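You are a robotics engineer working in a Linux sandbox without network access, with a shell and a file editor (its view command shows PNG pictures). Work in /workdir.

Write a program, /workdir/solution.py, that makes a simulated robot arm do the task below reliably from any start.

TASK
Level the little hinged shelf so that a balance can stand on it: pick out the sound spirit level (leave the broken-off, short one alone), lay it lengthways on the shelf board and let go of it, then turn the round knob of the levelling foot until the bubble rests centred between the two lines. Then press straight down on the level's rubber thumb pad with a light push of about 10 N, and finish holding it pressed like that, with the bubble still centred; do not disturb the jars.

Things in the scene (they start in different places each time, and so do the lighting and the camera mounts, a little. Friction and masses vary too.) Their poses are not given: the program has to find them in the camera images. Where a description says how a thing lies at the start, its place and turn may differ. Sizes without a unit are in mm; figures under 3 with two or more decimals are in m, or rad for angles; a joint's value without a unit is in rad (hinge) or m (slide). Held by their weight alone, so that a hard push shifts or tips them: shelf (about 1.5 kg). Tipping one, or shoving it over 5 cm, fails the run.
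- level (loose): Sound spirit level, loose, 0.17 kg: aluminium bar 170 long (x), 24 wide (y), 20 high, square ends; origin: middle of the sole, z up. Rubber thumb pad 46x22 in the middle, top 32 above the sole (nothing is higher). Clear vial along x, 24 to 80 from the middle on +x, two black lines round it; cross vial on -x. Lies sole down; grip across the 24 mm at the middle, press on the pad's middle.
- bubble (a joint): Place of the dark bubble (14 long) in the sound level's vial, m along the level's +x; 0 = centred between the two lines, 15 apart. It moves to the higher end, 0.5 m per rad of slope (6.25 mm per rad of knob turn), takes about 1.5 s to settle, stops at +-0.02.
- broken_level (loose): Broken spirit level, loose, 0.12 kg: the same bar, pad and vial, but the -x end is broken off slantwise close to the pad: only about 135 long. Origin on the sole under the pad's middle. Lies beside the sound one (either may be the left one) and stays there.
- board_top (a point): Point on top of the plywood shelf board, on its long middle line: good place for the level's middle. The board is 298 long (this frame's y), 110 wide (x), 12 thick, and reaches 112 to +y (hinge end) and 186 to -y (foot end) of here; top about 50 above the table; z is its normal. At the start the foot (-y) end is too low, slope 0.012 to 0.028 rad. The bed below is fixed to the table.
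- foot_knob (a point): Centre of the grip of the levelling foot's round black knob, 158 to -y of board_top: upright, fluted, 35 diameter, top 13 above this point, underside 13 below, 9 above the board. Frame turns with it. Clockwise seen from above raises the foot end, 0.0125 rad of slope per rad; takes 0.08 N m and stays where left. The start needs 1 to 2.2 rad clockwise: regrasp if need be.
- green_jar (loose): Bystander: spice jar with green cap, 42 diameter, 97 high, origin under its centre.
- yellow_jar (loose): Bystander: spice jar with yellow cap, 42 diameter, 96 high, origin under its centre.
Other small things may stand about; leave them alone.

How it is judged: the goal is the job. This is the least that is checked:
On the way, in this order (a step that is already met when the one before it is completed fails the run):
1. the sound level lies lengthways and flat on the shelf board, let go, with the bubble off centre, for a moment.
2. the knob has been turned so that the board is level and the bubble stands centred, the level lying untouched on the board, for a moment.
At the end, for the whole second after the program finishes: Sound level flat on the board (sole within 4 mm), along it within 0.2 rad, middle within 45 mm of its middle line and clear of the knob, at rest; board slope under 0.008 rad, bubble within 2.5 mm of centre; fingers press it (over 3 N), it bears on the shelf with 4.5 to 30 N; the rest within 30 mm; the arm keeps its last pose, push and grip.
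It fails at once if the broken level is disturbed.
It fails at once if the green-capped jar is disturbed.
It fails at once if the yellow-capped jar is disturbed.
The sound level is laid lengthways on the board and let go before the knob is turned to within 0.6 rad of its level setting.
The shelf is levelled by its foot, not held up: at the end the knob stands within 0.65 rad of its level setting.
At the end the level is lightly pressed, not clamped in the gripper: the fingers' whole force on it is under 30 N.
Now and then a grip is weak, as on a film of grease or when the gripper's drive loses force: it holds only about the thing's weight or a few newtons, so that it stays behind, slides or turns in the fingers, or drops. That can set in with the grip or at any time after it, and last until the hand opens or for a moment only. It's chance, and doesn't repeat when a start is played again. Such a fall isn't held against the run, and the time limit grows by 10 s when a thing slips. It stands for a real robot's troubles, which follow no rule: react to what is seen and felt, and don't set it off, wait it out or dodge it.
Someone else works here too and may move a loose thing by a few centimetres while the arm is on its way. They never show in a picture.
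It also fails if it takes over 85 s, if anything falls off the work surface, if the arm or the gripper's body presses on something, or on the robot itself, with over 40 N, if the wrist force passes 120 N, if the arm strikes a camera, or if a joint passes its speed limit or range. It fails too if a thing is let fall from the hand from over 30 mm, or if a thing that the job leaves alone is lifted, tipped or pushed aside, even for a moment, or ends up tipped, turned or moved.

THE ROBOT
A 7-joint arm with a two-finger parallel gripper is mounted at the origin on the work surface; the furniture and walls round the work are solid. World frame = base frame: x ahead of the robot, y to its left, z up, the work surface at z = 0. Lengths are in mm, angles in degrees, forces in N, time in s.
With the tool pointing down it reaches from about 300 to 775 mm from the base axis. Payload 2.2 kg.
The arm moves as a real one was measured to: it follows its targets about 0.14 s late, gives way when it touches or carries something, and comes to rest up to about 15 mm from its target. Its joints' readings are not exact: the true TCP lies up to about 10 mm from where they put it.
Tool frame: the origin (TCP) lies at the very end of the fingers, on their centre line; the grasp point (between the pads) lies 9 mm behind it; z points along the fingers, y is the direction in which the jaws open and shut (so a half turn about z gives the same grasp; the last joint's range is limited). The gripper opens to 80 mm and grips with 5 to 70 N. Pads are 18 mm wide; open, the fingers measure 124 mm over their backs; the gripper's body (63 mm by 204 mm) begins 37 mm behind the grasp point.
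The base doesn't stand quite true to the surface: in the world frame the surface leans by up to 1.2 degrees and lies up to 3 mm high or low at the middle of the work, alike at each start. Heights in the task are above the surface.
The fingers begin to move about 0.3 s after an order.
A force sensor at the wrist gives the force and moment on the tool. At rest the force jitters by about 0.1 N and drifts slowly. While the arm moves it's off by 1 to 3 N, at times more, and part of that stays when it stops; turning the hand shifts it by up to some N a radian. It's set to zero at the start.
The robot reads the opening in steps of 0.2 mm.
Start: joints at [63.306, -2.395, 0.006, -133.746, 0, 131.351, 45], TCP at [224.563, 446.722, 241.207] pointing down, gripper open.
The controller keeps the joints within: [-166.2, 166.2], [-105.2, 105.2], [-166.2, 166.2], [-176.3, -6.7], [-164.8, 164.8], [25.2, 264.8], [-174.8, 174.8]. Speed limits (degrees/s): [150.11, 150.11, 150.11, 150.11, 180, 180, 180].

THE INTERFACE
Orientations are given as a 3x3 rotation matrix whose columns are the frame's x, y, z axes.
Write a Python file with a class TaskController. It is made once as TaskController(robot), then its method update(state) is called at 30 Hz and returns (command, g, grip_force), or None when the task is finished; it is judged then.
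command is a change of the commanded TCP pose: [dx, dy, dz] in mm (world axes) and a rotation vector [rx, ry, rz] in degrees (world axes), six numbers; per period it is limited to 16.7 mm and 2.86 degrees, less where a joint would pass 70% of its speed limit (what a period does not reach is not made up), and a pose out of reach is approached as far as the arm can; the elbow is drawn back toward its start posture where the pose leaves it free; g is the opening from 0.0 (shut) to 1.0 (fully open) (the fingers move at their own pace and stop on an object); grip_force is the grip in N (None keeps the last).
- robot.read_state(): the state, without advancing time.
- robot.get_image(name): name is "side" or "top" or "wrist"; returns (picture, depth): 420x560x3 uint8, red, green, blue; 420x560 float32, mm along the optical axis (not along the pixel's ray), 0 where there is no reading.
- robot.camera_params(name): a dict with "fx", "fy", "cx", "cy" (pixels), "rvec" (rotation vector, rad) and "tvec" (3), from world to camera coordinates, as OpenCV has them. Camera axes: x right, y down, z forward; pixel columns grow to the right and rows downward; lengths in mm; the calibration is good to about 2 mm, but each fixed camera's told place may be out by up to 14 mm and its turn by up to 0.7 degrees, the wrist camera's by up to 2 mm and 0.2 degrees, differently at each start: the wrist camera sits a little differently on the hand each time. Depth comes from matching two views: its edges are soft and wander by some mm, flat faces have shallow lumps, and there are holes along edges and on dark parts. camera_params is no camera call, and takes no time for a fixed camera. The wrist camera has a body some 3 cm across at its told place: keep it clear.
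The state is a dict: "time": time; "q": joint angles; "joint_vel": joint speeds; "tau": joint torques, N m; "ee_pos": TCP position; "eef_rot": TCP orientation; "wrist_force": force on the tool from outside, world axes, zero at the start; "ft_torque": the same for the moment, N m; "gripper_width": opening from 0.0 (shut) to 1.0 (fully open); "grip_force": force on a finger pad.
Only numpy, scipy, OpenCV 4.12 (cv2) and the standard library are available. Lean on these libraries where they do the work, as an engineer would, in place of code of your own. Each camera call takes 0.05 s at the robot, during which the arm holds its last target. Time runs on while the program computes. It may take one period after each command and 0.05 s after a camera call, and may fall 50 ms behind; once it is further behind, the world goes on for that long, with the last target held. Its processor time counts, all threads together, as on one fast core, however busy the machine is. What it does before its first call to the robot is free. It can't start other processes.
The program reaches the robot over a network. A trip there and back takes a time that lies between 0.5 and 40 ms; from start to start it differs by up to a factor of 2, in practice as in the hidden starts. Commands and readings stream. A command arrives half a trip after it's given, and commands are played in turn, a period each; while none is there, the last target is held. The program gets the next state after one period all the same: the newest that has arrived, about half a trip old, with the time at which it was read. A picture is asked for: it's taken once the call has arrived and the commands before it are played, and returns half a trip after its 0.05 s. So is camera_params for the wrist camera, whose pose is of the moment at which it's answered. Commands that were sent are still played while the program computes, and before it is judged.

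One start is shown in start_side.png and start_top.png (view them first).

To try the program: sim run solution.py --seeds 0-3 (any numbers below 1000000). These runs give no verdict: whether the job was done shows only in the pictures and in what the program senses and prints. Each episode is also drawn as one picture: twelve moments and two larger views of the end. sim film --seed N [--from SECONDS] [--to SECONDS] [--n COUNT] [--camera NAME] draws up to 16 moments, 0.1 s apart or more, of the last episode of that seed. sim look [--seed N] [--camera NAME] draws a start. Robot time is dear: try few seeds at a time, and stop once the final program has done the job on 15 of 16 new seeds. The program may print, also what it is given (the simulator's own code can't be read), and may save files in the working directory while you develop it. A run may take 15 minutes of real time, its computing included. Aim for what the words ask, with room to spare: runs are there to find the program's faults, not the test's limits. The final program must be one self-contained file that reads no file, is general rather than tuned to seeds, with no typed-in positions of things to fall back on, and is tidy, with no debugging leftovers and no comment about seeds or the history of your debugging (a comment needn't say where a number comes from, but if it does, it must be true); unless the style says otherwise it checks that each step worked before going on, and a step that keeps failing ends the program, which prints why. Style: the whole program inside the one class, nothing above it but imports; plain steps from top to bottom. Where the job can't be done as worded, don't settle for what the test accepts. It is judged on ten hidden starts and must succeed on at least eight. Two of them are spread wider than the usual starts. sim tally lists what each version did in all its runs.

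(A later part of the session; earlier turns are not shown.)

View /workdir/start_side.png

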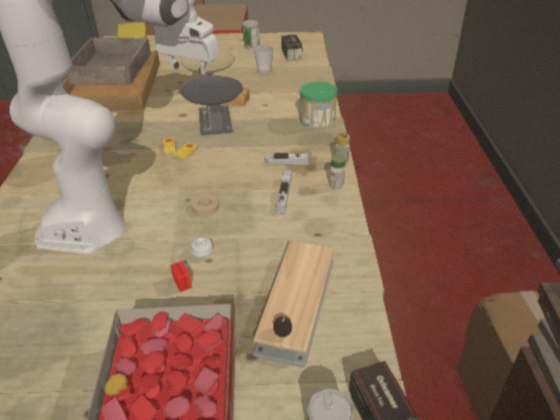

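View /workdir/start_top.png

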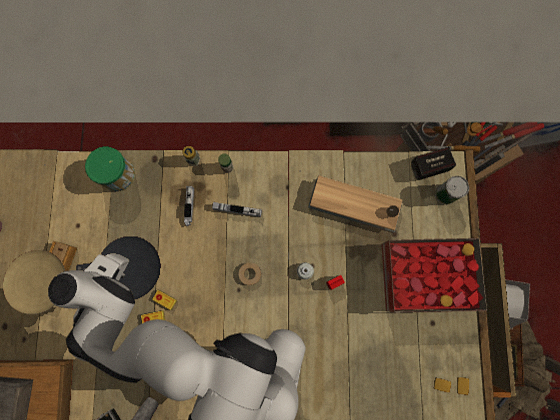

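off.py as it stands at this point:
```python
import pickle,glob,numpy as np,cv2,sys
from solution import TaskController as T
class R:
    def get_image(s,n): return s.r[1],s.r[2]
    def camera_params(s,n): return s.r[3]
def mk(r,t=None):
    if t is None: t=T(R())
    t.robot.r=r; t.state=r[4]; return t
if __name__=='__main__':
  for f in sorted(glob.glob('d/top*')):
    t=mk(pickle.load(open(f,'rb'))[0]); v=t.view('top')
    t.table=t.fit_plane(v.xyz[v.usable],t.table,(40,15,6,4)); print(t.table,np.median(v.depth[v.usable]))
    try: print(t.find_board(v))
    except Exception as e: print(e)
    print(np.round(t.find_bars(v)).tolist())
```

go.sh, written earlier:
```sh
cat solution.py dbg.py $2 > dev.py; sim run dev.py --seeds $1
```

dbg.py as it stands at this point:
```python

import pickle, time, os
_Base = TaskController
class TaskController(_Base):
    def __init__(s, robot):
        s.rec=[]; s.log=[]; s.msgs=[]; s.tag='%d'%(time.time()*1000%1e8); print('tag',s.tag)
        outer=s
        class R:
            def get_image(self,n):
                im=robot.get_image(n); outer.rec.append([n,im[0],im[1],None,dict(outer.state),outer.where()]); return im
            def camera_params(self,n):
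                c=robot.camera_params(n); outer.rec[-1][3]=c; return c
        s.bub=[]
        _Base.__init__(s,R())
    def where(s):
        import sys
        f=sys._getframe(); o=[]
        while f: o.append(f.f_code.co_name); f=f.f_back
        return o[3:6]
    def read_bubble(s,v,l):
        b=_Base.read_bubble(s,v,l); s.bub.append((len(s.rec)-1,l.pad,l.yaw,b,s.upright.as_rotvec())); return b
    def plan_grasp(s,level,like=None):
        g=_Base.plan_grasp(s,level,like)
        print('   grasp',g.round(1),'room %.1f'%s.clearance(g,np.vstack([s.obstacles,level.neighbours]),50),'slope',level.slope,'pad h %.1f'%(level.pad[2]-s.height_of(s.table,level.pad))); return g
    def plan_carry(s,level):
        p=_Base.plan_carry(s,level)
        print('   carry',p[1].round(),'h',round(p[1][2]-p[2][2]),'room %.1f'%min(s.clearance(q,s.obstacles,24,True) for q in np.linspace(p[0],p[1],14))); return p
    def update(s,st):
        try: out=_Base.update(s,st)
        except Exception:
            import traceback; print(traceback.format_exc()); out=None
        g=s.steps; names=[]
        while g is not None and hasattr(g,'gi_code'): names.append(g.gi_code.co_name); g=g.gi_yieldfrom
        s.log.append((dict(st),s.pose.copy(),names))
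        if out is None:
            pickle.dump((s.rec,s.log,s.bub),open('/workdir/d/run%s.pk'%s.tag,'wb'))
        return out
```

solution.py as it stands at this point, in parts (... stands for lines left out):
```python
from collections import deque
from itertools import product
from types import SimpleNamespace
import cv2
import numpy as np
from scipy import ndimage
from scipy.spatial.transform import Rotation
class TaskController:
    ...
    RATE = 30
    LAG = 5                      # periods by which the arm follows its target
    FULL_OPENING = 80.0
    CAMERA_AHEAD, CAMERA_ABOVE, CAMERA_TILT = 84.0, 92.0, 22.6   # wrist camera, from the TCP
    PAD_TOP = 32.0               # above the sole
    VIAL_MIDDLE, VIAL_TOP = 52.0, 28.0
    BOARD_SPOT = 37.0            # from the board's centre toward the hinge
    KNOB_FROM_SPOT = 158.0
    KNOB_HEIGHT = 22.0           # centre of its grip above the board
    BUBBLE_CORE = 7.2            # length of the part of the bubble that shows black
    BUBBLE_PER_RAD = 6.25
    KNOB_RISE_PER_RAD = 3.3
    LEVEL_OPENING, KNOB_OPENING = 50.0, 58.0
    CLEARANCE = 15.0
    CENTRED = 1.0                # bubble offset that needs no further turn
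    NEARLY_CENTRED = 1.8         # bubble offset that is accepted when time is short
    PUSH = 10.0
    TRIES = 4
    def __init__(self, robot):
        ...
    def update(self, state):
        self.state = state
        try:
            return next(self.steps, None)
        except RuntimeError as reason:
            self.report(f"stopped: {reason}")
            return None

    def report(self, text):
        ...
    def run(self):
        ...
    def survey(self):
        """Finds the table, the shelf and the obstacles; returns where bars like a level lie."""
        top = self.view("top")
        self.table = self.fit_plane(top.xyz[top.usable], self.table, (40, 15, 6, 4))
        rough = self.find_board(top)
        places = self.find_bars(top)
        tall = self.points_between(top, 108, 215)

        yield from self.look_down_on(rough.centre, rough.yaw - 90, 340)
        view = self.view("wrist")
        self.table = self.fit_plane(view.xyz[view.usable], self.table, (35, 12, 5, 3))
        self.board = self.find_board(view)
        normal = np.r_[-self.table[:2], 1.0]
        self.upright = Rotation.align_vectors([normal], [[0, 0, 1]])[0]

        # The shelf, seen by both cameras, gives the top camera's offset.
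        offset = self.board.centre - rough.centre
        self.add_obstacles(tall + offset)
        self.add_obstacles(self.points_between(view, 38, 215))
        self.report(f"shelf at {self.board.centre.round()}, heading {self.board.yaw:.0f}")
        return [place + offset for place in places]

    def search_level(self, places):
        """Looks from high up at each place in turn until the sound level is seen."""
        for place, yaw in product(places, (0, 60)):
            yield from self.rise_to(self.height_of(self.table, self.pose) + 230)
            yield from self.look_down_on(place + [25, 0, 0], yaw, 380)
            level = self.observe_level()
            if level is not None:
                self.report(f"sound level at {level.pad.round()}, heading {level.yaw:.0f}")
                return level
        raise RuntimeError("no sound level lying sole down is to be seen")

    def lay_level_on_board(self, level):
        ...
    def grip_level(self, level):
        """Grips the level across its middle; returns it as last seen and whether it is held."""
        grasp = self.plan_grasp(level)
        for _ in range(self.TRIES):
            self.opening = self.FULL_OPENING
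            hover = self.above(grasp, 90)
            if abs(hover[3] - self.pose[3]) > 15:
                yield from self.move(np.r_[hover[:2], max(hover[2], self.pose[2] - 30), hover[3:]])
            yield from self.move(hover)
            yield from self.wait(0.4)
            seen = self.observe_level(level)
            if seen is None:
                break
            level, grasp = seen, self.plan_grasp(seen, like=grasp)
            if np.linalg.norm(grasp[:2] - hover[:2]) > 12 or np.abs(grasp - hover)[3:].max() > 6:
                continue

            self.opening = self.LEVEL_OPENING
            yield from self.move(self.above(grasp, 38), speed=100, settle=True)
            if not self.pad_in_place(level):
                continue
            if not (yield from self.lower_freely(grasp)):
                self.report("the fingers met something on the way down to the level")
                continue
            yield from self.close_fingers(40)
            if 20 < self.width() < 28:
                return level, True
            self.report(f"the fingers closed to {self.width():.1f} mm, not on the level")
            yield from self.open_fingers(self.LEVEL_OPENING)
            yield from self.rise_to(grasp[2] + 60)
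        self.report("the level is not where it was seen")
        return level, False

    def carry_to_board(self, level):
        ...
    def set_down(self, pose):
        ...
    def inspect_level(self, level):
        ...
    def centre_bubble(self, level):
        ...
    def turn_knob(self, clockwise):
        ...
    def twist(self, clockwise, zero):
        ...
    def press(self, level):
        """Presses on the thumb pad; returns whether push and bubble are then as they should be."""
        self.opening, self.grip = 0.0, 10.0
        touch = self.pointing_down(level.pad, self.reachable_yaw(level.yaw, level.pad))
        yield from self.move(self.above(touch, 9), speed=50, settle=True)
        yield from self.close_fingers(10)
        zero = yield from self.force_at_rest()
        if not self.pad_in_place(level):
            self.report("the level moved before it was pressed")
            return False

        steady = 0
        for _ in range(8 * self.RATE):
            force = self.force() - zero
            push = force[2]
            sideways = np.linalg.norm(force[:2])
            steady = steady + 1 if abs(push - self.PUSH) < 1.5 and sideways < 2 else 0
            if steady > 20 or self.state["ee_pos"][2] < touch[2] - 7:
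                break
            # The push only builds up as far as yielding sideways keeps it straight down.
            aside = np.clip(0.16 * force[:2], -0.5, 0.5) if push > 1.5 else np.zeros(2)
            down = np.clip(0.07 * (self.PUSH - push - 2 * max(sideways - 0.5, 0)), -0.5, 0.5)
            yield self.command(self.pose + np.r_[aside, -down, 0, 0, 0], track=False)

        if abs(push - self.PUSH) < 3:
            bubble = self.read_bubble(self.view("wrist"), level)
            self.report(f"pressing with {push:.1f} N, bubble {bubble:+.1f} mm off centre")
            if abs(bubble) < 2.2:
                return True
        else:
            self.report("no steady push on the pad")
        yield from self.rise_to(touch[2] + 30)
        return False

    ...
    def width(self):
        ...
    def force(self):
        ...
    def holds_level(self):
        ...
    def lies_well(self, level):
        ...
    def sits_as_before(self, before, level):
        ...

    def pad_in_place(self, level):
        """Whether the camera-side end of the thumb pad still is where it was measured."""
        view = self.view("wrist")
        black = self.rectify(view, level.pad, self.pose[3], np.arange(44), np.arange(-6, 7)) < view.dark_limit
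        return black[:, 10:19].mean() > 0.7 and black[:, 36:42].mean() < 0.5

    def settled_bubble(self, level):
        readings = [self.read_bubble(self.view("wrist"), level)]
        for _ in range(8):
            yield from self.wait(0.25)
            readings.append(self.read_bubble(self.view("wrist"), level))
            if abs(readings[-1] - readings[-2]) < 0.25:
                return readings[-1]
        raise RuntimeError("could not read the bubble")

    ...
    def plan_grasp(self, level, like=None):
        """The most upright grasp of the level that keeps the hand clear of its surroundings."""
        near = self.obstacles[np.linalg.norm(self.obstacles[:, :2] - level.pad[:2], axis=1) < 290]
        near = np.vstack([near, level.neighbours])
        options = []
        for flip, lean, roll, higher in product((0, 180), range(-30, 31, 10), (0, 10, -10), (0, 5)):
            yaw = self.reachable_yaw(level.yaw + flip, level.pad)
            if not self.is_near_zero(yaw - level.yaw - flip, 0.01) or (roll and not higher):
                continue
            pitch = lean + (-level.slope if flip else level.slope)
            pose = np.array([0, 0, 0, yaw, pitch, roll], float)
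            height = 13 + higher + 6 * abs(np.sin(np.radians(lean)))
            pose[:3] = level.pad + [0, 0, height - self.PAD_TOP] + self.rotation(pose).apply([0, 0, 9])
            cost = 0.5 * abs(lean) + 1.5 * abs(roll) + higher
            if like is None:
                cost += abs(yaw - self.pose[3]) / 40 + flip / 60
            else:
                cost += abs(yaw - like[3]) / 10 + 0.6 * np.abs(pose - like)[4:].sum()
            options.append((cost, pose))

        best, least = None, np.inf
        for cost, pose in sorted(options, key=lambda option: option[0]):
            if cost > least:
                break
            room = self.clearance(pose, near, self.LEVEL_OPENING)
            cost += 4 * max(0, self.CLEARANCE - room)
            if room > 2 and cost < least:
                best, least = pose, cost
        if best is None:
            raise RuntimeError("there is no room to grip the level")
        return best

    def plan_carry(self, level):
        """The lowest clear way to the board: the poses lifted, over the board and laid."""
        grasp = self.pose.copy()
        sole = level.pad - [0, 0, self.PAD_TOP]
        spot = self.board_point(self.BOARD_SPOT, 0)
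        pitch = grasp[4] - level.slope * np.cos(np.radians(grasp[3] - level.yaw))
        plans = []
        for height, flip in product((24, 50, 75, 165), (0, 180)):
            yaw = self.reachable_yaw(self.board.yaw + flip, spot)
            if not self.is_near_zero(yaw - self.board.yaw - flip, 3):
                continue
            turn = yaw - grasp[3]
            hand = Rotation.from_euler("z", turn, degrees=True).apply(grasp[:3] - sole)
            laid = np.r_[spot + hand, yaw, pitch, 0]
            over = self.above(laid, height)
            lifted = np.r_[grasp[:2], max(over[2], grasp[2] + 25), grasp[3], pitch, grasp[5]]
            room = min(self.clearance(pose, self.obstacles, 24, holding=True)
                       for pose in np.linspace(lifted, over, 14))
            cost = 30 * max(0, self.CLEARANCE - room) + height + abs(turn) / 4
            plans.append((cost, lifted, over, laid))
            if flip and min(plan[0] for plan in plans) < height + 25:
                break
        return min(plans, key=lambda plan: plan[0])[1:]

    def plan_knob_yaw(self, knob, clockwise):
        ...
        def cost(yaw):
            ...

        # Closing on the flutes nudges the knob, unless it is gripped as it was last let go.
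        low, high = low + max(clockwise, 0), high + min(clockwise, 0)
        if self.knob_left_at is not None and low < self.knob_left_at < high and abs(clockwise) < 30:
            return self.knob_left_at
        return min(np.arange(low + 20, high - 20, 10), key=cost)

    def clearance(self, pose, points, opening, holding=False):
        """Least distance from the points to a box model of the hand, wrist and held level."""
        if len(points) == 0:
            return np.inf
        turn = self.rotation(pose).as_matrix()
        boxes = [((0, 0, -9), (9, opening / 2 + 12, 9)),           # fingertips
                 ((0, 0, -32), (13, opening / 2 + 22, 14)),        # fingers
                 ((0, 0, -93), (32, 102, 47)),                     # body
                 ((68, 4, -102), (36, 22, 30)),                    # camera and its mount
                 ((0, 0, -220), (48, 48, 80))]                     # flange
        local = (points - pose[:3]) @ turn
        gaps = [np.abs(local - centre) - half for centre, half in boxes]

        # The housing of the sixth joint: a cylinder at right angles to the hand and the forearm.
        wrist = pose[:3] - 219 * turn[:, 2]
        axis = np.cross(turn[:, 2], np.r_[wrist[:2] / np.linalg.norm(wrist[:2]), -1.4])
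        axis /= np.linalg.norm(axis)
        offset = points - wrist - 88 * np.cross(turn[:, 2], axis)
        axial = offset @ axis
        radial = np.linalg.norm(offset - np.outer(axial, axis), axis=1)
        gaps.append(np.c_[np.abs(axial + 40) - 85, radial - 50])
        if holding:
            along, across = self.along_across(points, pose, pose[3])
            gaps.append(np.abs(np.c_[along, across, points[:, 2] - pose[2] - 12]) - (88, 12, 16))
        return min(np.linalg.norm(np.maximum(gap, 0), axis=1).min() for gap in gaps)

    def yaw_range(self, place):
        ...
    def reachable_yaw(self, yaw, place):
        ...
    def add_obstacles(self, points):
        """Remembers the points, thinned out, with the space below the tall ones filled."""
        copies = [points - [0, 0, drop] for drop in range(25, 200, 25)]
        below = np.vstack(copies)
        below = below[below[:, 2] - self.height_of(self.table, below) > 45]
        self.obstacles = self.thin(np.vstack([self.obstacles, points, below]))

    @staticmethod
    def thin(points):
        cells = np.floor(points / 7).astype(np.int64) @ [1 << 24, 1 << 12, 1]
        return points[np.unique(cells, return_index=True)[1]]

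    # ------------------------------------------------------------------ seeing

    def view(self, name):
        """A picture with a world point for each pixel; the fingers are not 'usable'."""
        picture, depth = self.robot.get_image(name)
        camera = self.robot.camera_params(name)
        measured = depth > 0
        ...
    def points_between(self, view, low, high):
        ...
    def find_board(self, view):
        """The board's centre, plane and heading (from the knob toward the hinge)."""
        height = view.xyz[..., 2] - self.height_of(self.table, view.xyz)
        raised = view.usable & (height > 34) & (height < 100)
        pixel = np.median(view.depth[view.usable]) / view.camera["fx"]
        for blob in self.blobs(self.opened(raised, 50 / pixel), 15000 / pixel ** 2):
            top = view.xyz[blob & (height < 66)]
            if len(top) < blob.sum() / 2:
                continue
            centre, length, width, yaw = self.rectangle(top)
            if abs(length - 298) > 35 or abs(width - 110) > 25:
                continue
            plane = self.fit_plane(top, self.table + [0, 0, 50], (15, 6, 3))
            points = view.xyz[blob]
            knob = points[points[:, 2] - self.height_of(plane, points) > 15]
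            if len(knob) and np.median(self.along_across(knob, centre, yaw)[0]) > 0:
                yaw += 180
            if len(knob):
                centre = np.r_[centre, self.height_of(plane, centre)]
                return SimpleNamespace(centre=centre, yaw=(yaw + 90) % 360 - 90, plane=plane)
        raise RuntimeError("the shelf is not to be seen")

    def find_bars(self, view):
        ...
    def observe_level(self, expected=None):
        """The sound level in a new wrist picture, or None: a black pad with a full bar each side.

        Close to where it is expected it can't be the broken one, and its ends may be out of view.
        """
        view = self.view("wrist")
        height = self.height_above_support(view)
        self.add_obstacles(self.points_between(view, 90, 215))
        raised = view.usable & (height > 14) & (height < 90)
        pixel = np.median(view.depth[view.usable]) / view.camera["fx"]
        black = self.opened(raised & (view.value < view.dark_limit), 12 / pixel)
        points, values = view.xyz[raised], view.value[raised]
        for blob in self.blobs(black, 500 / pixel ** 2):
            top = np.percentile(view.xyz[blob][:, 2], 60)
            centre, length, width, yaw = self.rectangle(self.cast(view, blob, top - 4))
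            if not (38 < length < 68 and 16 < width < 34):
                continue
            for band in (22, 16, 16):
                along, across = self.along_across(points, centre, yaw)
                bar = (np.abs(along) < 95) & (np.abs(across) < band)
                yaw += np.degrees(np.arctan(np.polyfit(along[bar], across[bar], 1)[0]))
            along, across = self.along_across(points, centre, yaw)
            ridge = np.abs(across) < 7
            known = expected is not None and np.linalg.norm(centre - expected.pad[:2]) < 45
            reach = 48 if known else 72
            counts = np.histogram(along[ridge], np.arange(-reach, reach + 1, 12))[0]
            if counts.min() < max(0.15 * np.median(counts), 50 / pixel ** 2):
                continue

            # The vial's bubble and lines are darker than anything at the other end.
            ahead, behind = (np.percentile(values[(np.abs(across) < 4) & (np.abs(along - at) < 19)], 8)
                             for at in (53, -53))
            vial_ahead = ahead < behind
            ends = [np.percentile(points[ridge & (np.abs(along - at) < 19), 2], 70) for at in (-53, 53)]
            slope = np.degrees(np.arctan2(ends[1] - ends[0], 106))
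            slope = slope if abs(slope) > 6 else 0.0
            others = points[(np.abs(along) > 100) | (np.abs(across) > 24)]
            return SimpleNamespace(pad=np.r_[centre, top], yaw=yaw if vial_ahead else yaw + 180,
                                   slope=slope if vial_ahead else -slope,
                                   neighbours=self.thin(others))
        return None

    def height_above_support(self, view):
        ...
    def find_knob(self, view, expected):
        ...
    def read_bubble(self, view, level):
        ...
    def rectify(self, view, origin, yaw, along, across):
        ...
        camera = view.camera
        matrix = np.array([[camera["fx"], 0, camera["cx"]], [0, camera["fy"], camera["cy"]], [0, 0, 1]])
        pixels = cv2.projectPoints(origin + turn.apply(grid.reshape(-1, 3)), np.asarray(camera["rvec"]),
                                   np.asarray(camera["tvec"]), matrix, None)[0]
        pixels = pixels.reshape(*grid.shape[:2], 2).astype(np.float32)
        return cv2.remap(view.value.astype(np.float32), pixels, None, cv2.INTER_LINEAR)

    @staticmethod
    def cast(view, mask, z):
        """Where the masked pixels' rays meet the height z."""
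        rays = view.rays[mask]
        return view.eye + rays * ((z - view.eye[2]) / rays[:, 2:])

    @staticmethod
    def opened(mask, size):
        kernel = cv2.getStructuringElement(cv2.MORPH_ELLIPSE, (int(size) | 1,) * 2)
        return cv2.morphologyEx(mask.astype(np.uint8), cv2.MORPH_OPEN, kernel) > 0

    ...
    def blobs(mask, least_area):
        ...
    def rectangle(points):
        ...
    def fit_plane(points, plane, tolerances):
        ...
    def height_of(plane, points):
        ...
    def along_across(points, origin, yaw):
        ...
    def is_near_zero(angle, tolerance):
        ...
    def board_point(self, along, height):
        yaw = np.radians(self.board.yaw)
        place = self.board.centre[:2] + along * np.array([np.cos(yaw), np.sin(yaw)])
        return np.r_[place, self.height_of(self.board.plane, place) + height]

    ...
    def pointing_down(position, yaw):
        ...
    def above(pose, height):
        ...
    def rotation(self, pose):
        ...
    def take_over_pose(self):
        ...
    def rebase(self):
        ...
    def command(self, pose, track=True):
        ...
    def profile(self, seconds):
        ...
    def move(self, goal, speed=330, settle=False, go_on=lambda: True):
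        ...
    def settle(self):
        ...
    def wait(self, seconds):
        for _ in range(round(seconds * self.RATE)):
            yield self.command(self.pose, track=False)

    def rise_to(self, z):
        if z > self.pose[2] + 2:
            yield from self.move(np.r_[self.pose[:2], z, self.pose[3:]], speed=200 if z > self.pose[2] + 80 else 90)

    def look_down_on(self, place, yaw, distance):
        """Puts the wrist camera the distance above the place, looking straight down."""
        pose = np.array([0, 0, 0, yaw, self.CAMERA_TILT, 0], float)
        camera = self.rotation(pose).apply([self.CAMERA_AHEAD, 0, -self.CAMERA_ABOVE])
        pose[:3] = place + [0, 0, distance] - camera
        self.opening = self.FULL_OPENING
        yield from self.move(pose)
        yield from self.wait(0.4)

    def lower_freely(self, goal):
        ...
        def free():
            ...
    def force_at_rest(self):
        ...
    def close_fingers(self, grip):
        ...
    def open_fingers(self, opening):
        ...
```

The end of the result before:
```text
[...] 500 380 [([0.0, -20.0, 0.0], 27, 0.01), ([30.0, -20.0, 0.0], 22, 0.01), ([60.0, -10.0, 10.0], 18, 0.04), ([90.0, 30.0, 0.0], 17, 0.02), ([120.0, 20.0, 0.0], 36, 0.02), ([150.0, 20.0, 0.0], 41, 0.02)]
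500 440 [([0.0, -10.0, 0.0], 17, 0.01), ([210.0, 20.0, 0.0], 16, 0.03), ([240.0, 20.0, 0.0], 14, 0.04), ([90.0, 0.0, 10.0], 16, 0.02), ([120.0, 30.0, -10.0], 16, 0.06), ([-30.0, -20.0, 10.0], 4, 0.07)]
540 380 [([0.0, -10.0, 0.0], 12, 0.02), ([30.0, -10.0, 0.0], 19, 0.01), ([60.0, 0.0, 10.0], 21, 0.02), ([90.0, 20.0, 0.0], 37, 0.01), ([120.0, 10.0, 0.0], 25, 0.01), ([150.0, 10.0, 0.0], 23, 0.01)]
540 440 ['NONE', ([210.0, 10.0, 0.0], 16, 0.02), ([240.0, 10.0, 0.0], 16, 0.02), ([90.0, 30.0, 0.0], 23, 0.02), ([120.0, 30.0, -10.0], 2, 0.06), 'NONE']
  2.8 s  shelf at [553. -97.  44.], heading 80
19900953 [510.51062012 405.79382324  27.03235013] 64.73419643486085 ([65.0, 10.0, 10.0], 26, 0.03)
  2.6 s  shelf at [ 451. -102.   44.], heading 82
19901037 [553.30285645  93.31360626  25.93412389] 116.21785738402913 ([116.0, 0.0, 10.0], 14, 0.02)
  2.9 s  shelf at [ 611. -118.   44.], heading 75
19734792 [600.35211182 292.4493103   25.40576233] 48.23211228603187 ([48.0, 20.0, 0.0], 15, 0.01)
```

```bash
cd /workdir; for s in $(seq 500 555); do sim look --seed $s --camera top; done > looks.txt; python3 -c "
import cv2,numpy as np
im=[cv2.imread(l.split()[1])[130:280,70:420] for l in open('looks.txt')]
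for i,m in enumerate(im): im[i]=cv2.putText(m.copy(),str(500+i),(2,12),0,.45,(255,255,255))
im+= [im[0]*0]*4
cv2.imwrite('m.png',np.vstack([np.hstack(im[k:k+6]) for k in range(0,60,6)]))"
```

View /workdir/m.png

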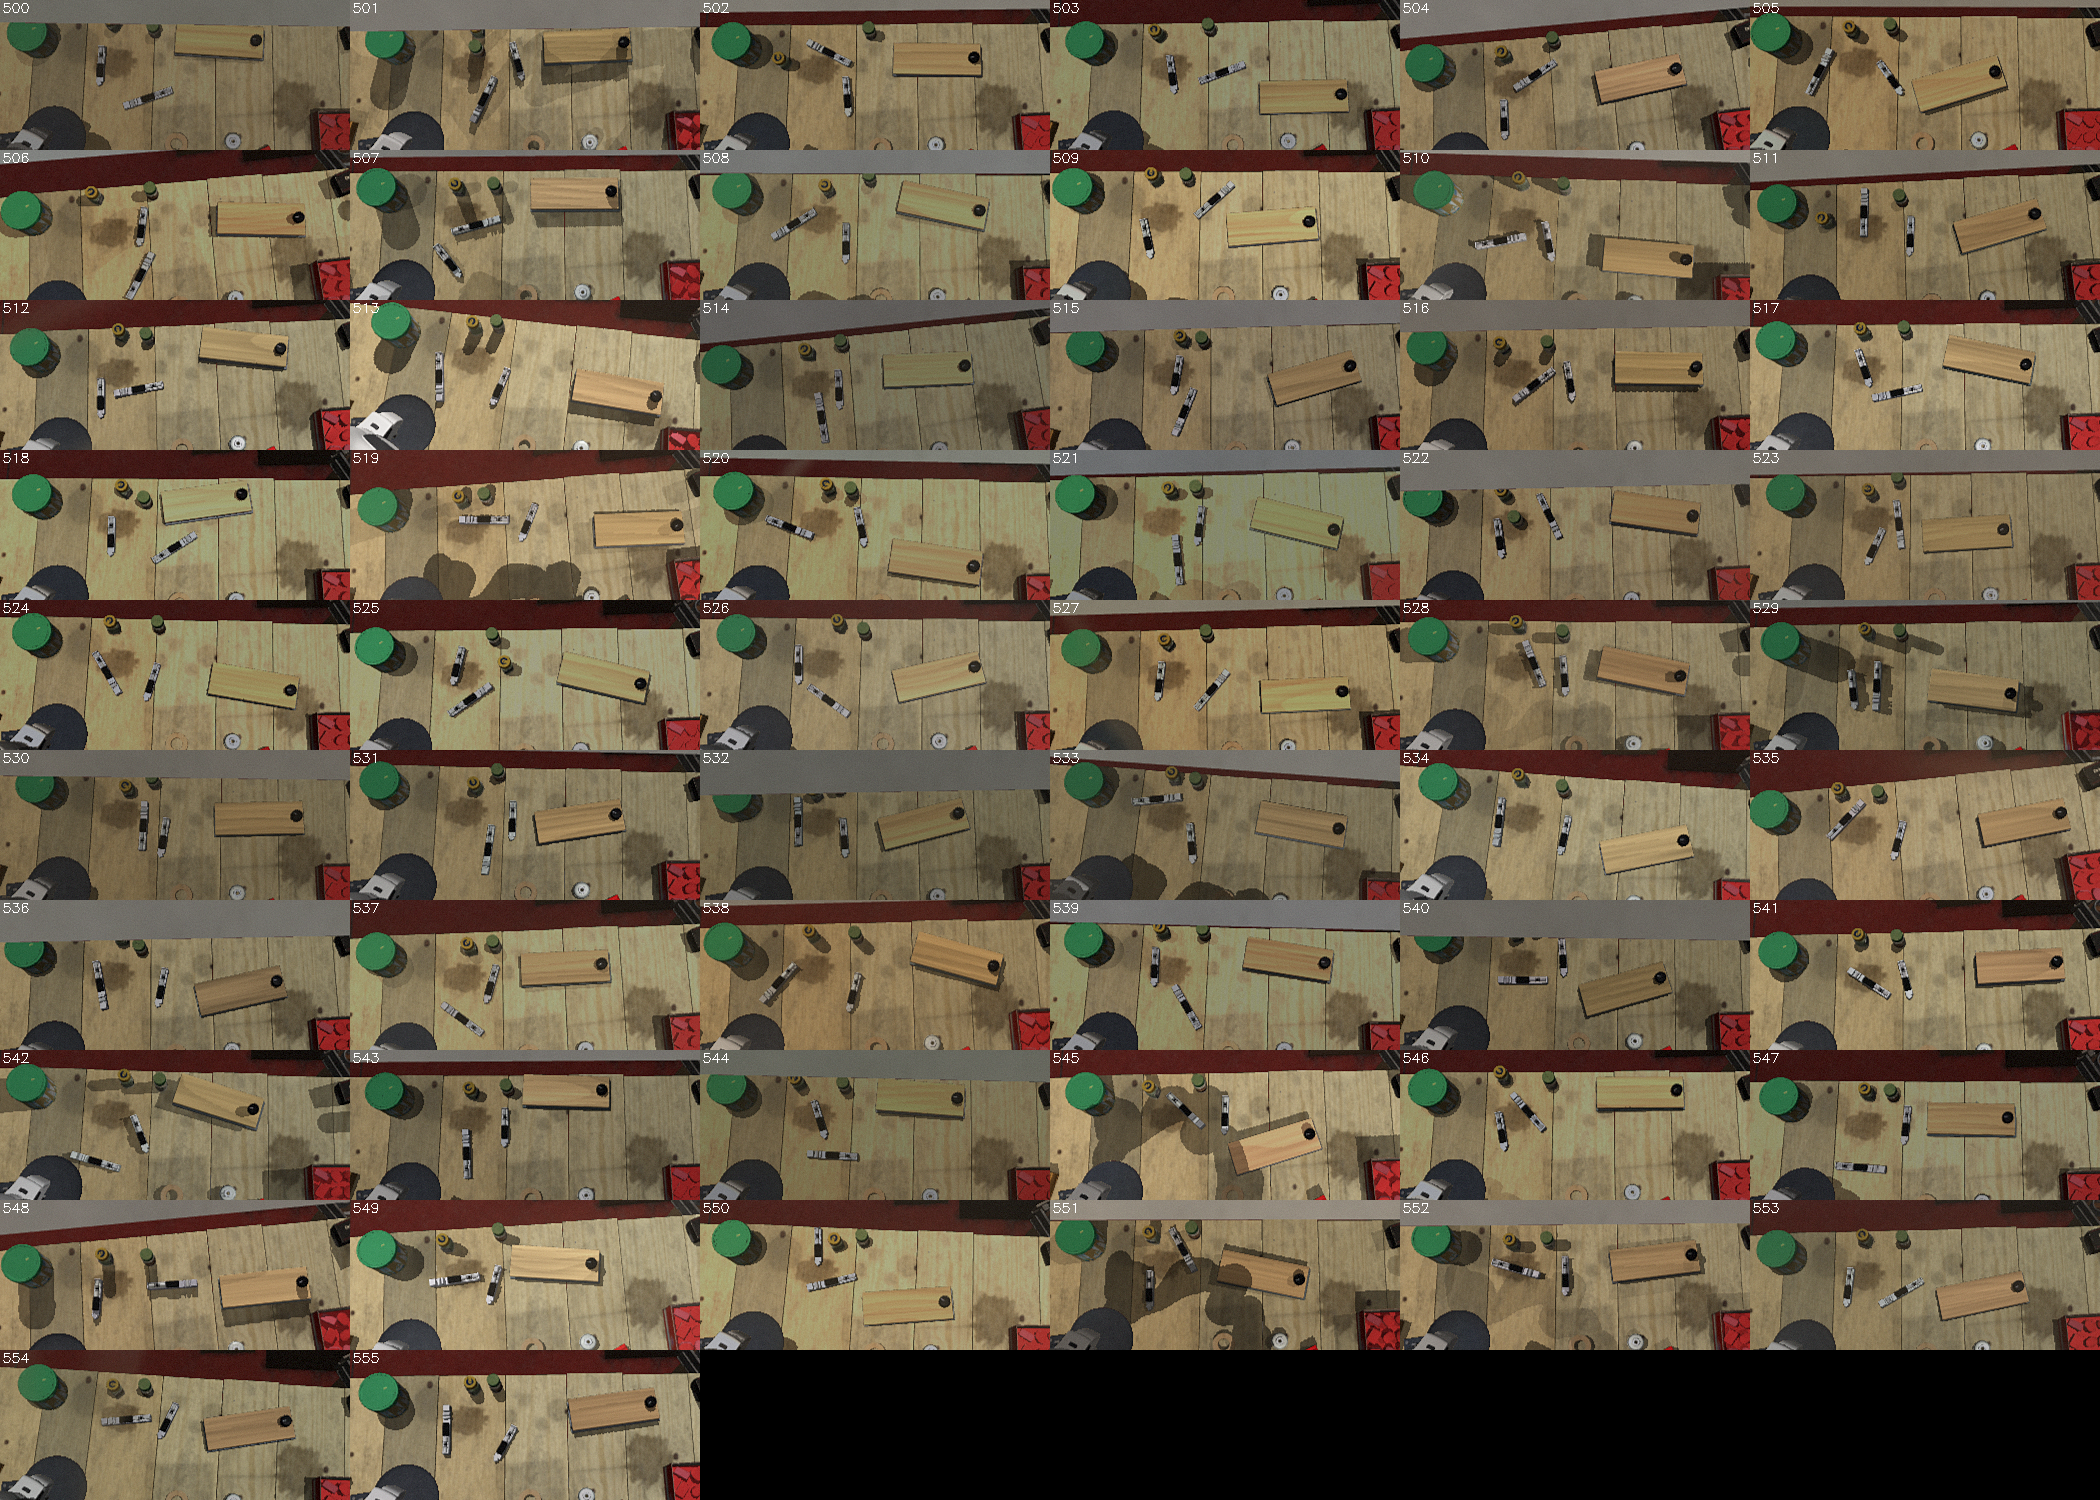

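```bash
cd /workdir; python3 - <<'E'
exec(open('ed.py').read())
between("        top = self.view(\"top\")","    def search_level",'''        sightings = []
        for name in ("top", "side"):
            view = self.view(name)
            self.table = self.fit_plane(view.xyz[view.usable], np.zeros(3), (40, 15, 6, 4))
            sightings.append(SimpleNamespace(board=self.find_board(view), bars=self.find_bars(view),
                                             tall=self.points_between(view, 108, 215)))
        rough = next((sighting for sighting in sightings if sighting.board), None)
        if rough is None:
            raise RuntimeError("neither fixed camera sees the shelf")

        for distance in (340, 400):
            yield from self.look_down_on(rough.board.centre, rough.board.yaw - 90, distance)
            view = self.view("wrist")
            self.table = self.fit_plane(view.xyz[view.usable], self.table, (35, 12, 5, 3))
            self.board = self.find_board(view)
            if self.board:
                break
        else:
            raise RuntimeError("the wrist camera does not see the shelf")
        self.report(f"shelf at {self.board.centre.round()}, heading {self.board.yaw:.0f}")
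        self.upright = Rotation.align_vectors([np.r_[-self.table[:2], 1.0]], [[0, 0, 1]])[0]

        # The shelf, seen by both cameras, gives the fixed camera's offset.
        offset = self.board.centre - rough.board.centre
        self.add_obstacles(rough.tall + offset)
        self.add_obstacles(self.points_between(view, 38, 215))
        places = []
        for place in sightings[0].bars + sightings[1].bars:
            if all(np.linalg.norm(place - other) > 60 for other in places):
                places.append(place)
        return places

''')
rep('''        raise RuntimeError("the shelf is not to be seen")
''','''        return None
''')
rep("(from the knob toward the hinge).","(from the knob toward the hinge), or None.")
rep("abs(length - 298) > 35 or abs(width - 110) > 25","not (275 < length < 335 and 100 < width < 140)")
rep("for place, yaw in product(places, (0, 60)):","for yaw, place in product((0, 60), places):")
between("        grasp = self.plan_grasp(level)\n        for _","            if not self.pad_in_place(level):\n                continue",'''        grasp = self.plan_grasp(level)
        for _ in range(self.TRIES):
            self.opening = self.FULL_OPENING
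            look = self.look_before(grasp, level)
            if abs(look[3] - self.pose[3]) > 15:
                yield from self.move(np.r_[look[:2], max(look[2], self.pose[2] - 30), look[3:]])
            yield from self.move(look)
            yield from self.wait(0.4)
            seen = self.observe_level(level)
            if seen is None:
                break
            level, grasp = seen, self.plan_grasp(seen, like=grasp)
            if abs(grasp[3] - look[3]) > 15 or np.linalg.norm(self.look_before(grasp, level) - look) > 35:
                continue

            self.opening = self.LEVEL_OPENING
            if np.linalg.norm(self.above(grasp, 90) - look) > 8:
                yield from self.move(self.above(grasp, 90), speed=100)
            yield from self.move(self.above(grasp, 38), speed=100, settle=True)
''')
rep("        for flip, lean, roll, higher in product((0, 180), range(-30, 31, 10), (0, 10, -10), (0, 5)):","""        for flip, lean, (roll, higher) in product((0, 180), range(-30, 31, 10),
                                                  ((0, 0), (0, 5), (10, 5), (-10, 5))):""")
rep(" or (roll and not higher):",":")
rep('''            options.append((cost, pose))
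''','''            for shift in range(-45, 46, 15):
                along = np.r_[shift * self.direction(level.yaw), shift * np.tan(np.radians(level.slope))]
                options.append((cost + abs(shift), pose + np.r_[along, 0, 0, 0]))
''')
rep('''            cost += 4 * max(0, self.CLEARANCE - room)
''','''            if room > 2:
                room = min(room, self.clearance(self.look_before(pose, level), near, self.FULL_OPENING))
            cost += 5 * max(0, self.CLEARANCE - room)
''')
rep('''"""The most upright grasp of the level that keeps the hand clear of its surroundings."""''','''"""The most upright and central grasp that keeps the hand clear of its surroundings."""''')
rep("    def plan_carry(self, level):",'''    def look_before(self, grasp, level):
        """The pose above a grasp from which the camera sees the level's middle."""
        place = level.pad[:2] + 0.7 * max(grasp[4], 0) * self.direction(grasp[3])
        return np.r_[place, grasp[2] + 90, grasp[3:]]

    def plan_carry(self, level):''')
rep("        plans = []\n","        held_at = self.along_across(level.pad, grasp, grasp[3])[0]\n        plans = []\n")
rep("24, holding=True)","24, held_at)")
rep("opening, holding=False)","opening, held_at=None)")
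rep("        if holding:","        if held_at is not None:")
rep("np.c_[along, across, points[:, 2] - pose[2] - 12]) - (88, 12, 16)","np.c_[along - held_at, across, points[:, 2] - pose[2] - 9]) - (85, 12, 19)")
rep("product((24, 50, 75, 165), (0, 180))","product((26, 50, 80, 165), (0, 180))")
rep('''        yaw = np.radians(self.board.yaw)
        place = self.board.centre[:2] + along * np.array([np.cos(yaw), np.sin(yaw)])
''','''        place = self.board.centre[:2] + along * self.direction(self.board.yaw)
''')
rep("    @staticmethod\n    def along_across",'''    @staticmethod
    def direction(yaw):
        return np.array([np.cos(np.radians(yaw)), np.sin(np.radians(yaw))])

    @staticmethod
    def along_across''')
between("        black = self.rectify(view, level.pad, self.pose[3]","    def settled_bubble",'''        lower = level.pad - [0, 0, self.PAD_TOP - self.VIAL_TOP]
        pad = self.rectify(view, level.pad, self.pose[3], np.arange(10, 19), np.arange(-6, 7))
        bar = self.rectify(view, lower, self.pose[3], np.arange(34, 40), np.arange(-6, 7))
        return np.mean(pad < view.dark_limit) > 0.7 and np.mean(bar < view.dark_limit) < 0.6

''')
save()
s=open('dbg.py').read()
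rep("s.obstacles,24,True)","s.obstacles,24,0)")
rep("'slope',level.slope","'shift %.0f'%s.along_across(g,level.pad,level.yaw)[0],'slope',level.slope")
open('dbg.py','w').write(s)
E
cat > planonly.py <<'E'
def _g(s,level):
    s.plan_grasp(level); raise RuntimeError('plan only'); yield
TaskController.grip_level=_g
E
cat > t2.py <<'E'
from off import *
for f in sorted(glob.glob('d/top*')):
  for r in pickle.load(open(f,'rb')):
    t=mk(r); v=t.view(r[0])
    t.table=t.fit_plane(v.xyz[v.usable],t.table,(40,15,6,4)); b=t.find_board(v)
    print(r[0],b and (b.centre.round(),round(b.yaw)),np.round(t.find_bars(v))[...,:2].tolist())
E
python3 t2.py;  sh go.sh 501,507,511,519,528,533,542,548 planonly.py | grep -v -e peaks -e printed -e drawn
```

```text
top (array([ 631., -107.,   52.]), 75) [[595.0, 320.0], [497.0, 195.0]]
side (array([627., -95.,  51.]), 76) [[590.0, 342.0], [496.0, 211.0], [594.0, -239.0]]
top (array([571.,  20.,  43.]), 104) [[498.0, 310.0], [459.0, 217.0]]
side (array([583.,   1.,  42.]), 104) [[513.0, 294.0], [474.0, 192.0], [609.0, -138.0]]
top (array([ 440., -141.,   55.]), 93) [[534.0, 290.0], [500.0, 135.0]]
side (array([ 447., -120.,   39.]), 93) [[545.0, 309.0], [451.0, -270.0], [505.0, 162.0]]
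top (array([ 542., -194.,   34.]), 75) [[514.0, 321.0], [532.0, 171.0]]
side (array([ 544., -193.,   48.]), 76) [[511.0, 327.0], [528.0, 174.0], [508.0, -342.0]]
top (array([455., -99.,  38.]), 83) [[554.0, 102.0], [466.0, 316.0]]
side (array([447., -88.,  56.]), 84) [[542.0, 119.0], [449.0, 329.0], [425.0, -227.0]]
top (array([563., -88.,  48.]), 81) [[513.0, 417.0], [505.0, 181.0]]
side (array([548., -76.,  51.]), 82) [[496.0, 436.0], [491.0, 195.0], [528.0, -224.0]]
top (array([ 464., -168.,   51.]), 87) [[541.0, 78.0], [525.0, 310.0]]
side (array([ 474., -147.,   52.]), 85) [[552.0, 102.0], [534.0, 333.0], [455.0, -293.0]]
top (array([ 464., -173.,   57.]), 99) [[449.0, 134.0], [460.0, 295.0]]
side (array([ 462., -176.,   45.]), 100) [[444.0, 141.0], [453.0, 306.0], [490.0, -322.0]]
seed 501: ran (6.53 s, 0.19 s of it while the program computed)
    tag 20371741
      3.0 s  shelf at [ 615. -113.   45.], heading 91
      5.1 s  sound level at [441. 244.  29.], heading 334
       grasp [439.5 244.6   2.4 -26.3 -10.    0. ] room 18.2 shift -2 slope -0.0 pad h 32.2
      5.1 s  stopped: plan only
seed 507: ran (6.38 s, 0.23 s of it while the program computed)
    tag 20371758
      3.0 s  shelf at [620. -92.  45.], heading 89
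      5.0 s  sound level at [521. 243.  28.], heading 104
       grasp [ 5.204e+02  2.432e+02 -4.000e-01  1.041e+02  0.000e+00  0.000e+00] room 14.0 shift 0 slope 0.0 pad h 31.9
      5.0 s  stopped: plan only
seed 511: ran (7.23 s, 0.49 s of it while the program computed)
    tag 20371780
      3.1 s  shelf at [ 528. -169.   47.], heading 103
      5.6 s  sound level at [611. 290.  27.], heading 177
       grasp [639.7 287.3   5.2  -3.1 -10.  -10. ] room 15.4 shift -28 slope 0.0 pad h 31.9
      5.6 s  stopped: plan only
seed 519: ran (7.51 s, 0.33 s of it while the program computed)
    tag 20371750
      3.4 s  shelf at [ 501. -292.   44.], heading 87
      6.0 s  sound level at [584. 224.  25.], heading 265
       grasp [581.8 183.6   6.7  84.9  30.  -10. ] room 14.0 shift 41 slope -0.0 pad h 32.0
      6.0 s  stopped: plan only
seed 528: ran (6.35 s, 0.11 s of it while the program computed)
    tag 20379774
      2.9 s  shelf at [ 531. -150.   45.], heading 78
      4.9 s  sound level at [564. 221.  27.], heading 203
       grasp [565.  221.4   5.5  22.7  10.    0. ] room 17.0 shift -1 slope -0.0 pad h 32.2
      4.9 s  stopped: plan only
seed 533: ran (6.85 s, 0.11 s of it while the program computed)
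    tag 20380522
      3.0 s  shelf at [ 551. -167.   44.], heading 83
      5.4 s  sound level at [613. 332.  26.], heading 99
       grasp [612.8 331.9  -2.1  99.1   0.    0. ] room 14.2 shift 0 slope 0.0 pad h 32.1
      5.4 s  stopped: plan only
seed 542: ran (6.78 s, 0.4 s of it while the program computed)
    tag 20380586
      2.8 s  shelf at [603. -80.  44.], heading 73
      5.1 s  sound level at [391. 334.  29.], heading 254
      5.1 s  stopped: there is no room to grip the level
seed 548: ran (6.54 s, 0.17 s of it while the program computed)
    tag 20381513
      3.2 s  shelf at [ 484. -230.   48.], heading 90
      5.1 s  sound level at [533.  78.  30.], heading 87
       grasp [532.5  78.4   2.1  86.9   0.    0. ] room 22.4 shift 0 slope 0.0 pad h 31.9
      5.1 s  stopped: plan only
8 run
```

```bash
cd /workdir; python3 - <<'E'
exec(open('ed.py').read())
between("    def look_before","    def plan_carry",'''    def look_before(self, grasp, level):
        """A clear pose above a grasp from which the camera sees the level's middle."""
        place = level.pad[:2] + 0.7 * max(grasp[4], 0) * self.direction(grasp[3])
        look = np.r_[place, grasp[2] + 90, grasp[3:]]
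        if self.clearance(look, self.obstacles, self.FULL_OPENING) < self.CLEARANCE:
            return self.above(look, 100)
        return look

''')
rep('''            if room > 2:
                room = min(room, self.clearance(self.look_before(pose, level), near, self.FULL_OPENING))
''','')
rep('''            if abs(look[3] - self.pose[3]) > 15:
                yield from self.move(np.r_[look[:2], max(look[2], self.pose[2] - 30), look[3:]])
            yield from self.move(look)
''','''            yield from self.travel(look)
''')
rep('''            if abs(grasp[3] - look[3]) > 15 or np.linalg.norm(self.look_before(grasp, level) - look) > 35:
''','''            if np.linalg.norm(self.look_before(grasp, level) - look) > 30:
''')
rep('''            if np.linalg.norm(self.above(grasp, 90) - look) > 8:
                yield from self.move(self.above(grasp, 90), speed=100)
''','''            if np.linalg.norm(np.delete(grasp - look, 2)) > 8:
                yield from self.move(np.r_[grasp[:2], look[2], grasp[3:]], speed=100)
''')
rep("    def look_down_on",'''    def travel(self, goal):
        """Goes to the goal by way of up, across and down."""
        yield from self.rise_to(goal[2])
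        if self.pose[2] > goal[2] + 40:
            yield from self.move(np.r_[goal[:2], self.pose[2] - 30, goal[3:]])
        yield from self.move(goal, speed=250)

    def look_down_on''')
save()
E
sh go.sh 0,511,519,542 | grep -v printed
```

```text
seed 0: ran (50.11 s, 1.09 s of it while the program computed)
  peaks (forces smoothed over 0.04 s; joint_speed as a share of its limit): {'wrist_N': 9.8, 'joint_speed': 0.46}
    tag 20438780
      3.0 s  shelf at [ 598. -128.   43.], heading 73
      5.7 s  sound level at [472. 439.  27.], heading 190
       grasp [454.4 435.7   1.8  10.3 -20.    0. ] room 14.8 shift 18 slope -0.0 pad h 32.0
       grasp [455.8 436.2   8.5  10.5 -20.    0. ] room 14.6 shift 18 slope -0.0 pad h 31.9
       carry [ 604. -110.  221.   73.  -20.    0.] h 165 room 17.8
     25.2 s  level set down on the board
     29.1 s  bubble -13.0 mm off centre
     39.7 s  knob turned 119 degrees clockwise
     43.1 s  bubble -0.0 mm off centre
     48.6 s  pressing with 9.2 N, bubble +0.2 mm off centre
     48.6 s  done
seed 511: ran (59.18 s, 1.68 s of it while the program computed)
  peaks (forces smoothed over 0.04 s; joint_speed as a share of its limit): {'wrist_N': 10.95, 'joint_speed': 0.59}
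    tag 20438609
      3.1 s  shelf at [ 527. -168.   47.], heading 103
      5.5 s  sound level at [611. 290.  27.], heading 177
       grasp [639.7 286.9   5.2  -3.2 -10.  -10. ] room 14.8 shift -28 slope 0.0 pad h 31.9
       grasp [640.  288.6   6.2  -3.  -10.  -10. ] room 15.7 shift -28 slope 0.0 pad h 31.9
       carry [ 524. -160.  138.  -77.  -10.    0.] h 80 room 34.6
     14.7 s  the level shifted in the fingers: setting it back
     20.6 s  sound level at [609. 286.  27.], heading 180
       grasp [ 6.077e+02  2.862e+02  2.000e-01 -3.000e-01 -1.000e+01  0.000e+00] room 3.7 shift 2 slope -0.0 pad h 32.0
       grasp [ 6.081e+02  2.873e+02  1.000e+00  1.000e-01 -1.000e+01  0.000e+00] room 3.0 shift 2 slope 0.0 pad h 31.9
       carry [ 519. -130.  133.  -77.  -10.    0.] h 80 room 29.3
     36.1 s  level set down on the board
     40.0 s  bubble +7.8 mm off centre
     48.9 s  knob turned 72 degrees clockwise
     52.2 s  bubble -0.2 mm off centre
     57.7 s  pressing with 9.4 N, bubble -0.2 mm off centre
     57.7 s  done
seed 519: ran (64.19 s, 1.28 s of it while the program computed)
  peaks (forces smoothed over 0.04 s; joint_speed as a share of its limit): {'wrist_N': 10.79, 'joint_speed': 0.7}
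    tag 20438831
      3.4 s  shelf at [ 500. -292.   44.], heading 87
      5.9 s  sound level at [584. 224.  25.], heading 265
       grasp [581.7 183.7   6.6  85.   30.  -10. ] room 13.7 shift 41 slope -0.0 pad h 31.9
       grasp [584.4 185.3   6.7  85.1  30.  -10. ] room 10.0 shift 41 slope -0.0 pad h 32.1
       carry [ 501. -295.   85.   87.   30.    0.] h 26 room 18.0
     16.9 s  the level slipped out of the fingers
     20.2 s  sound level at [598. 222.  25.], heading 259
       grasp [590.2 182.3   1.5  79.3  30.    0. ] room 14.8 shift 41 slope -0.0 pad h 32.1
       grasp [593.5 183.2   6.3  79.2  30.  -10. ] room 15.0 shift 41 slope -0.0 pad h 32.0
       carry [ 501. -295.  139.   87.   30.    0.] h 80 room 47.1
     39.3 s  level set down on the board
     43.1 s  bubble -13.4 mm off centre
     53.9 s  knob turned 123 degrees clockwise
     57.2 s  bubble -0.2 mm off centre
     62.7 s  pressing with 9.3 N, bubble -0.0 mm off centre
     62.7 s  done
seed 542: ran (51.05 s, 1.48 s of it while the program computed)
  peaks (forces smoothed over 0.04 s; joint_speed as a share of its limit): {'wrist_N': 10.98, 'joint_speed': 0.71}
    tag 20438771
      2.8 s  shelf at [603. -80.  44.], heading 73
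      5.1 s  sound level at [391. 334.  29.], heading 254
       grasp [378.2 295.   10.1  74.2  30.   10. ] room 10.7 shift 41 slope -0.0 pad h 31.9
       grasp [381.6 296.4  10.   74.2  30.   10. ] room 9.0 shift 41 slope -0.0 pad h 31.9
       carry [600. -83. 223.  73.  30.   0.] h 165 room 26.5
     26.9 s  level set down on the board
     30.7 s  bubble -11.4 mm off centre
     40.4 s  knob turned 105 degrees clockwise
     43.8 s  bubble +0.6 mm off centre
     49.6 s  pressing with 9.2 N, bubble +0.6 mm off centre
     49.6 s  done
seed 0 drawn, picture: /workdir/pics/film_30_0.png
seed 511 drawn, picture: /workdir/pics/film_30_511.png
seed 519 drawn, picture: /workdir/pics/film_30_519.png
seed 542 drawn, picture: /workdir/pics/film_30_542.png
4 run
```

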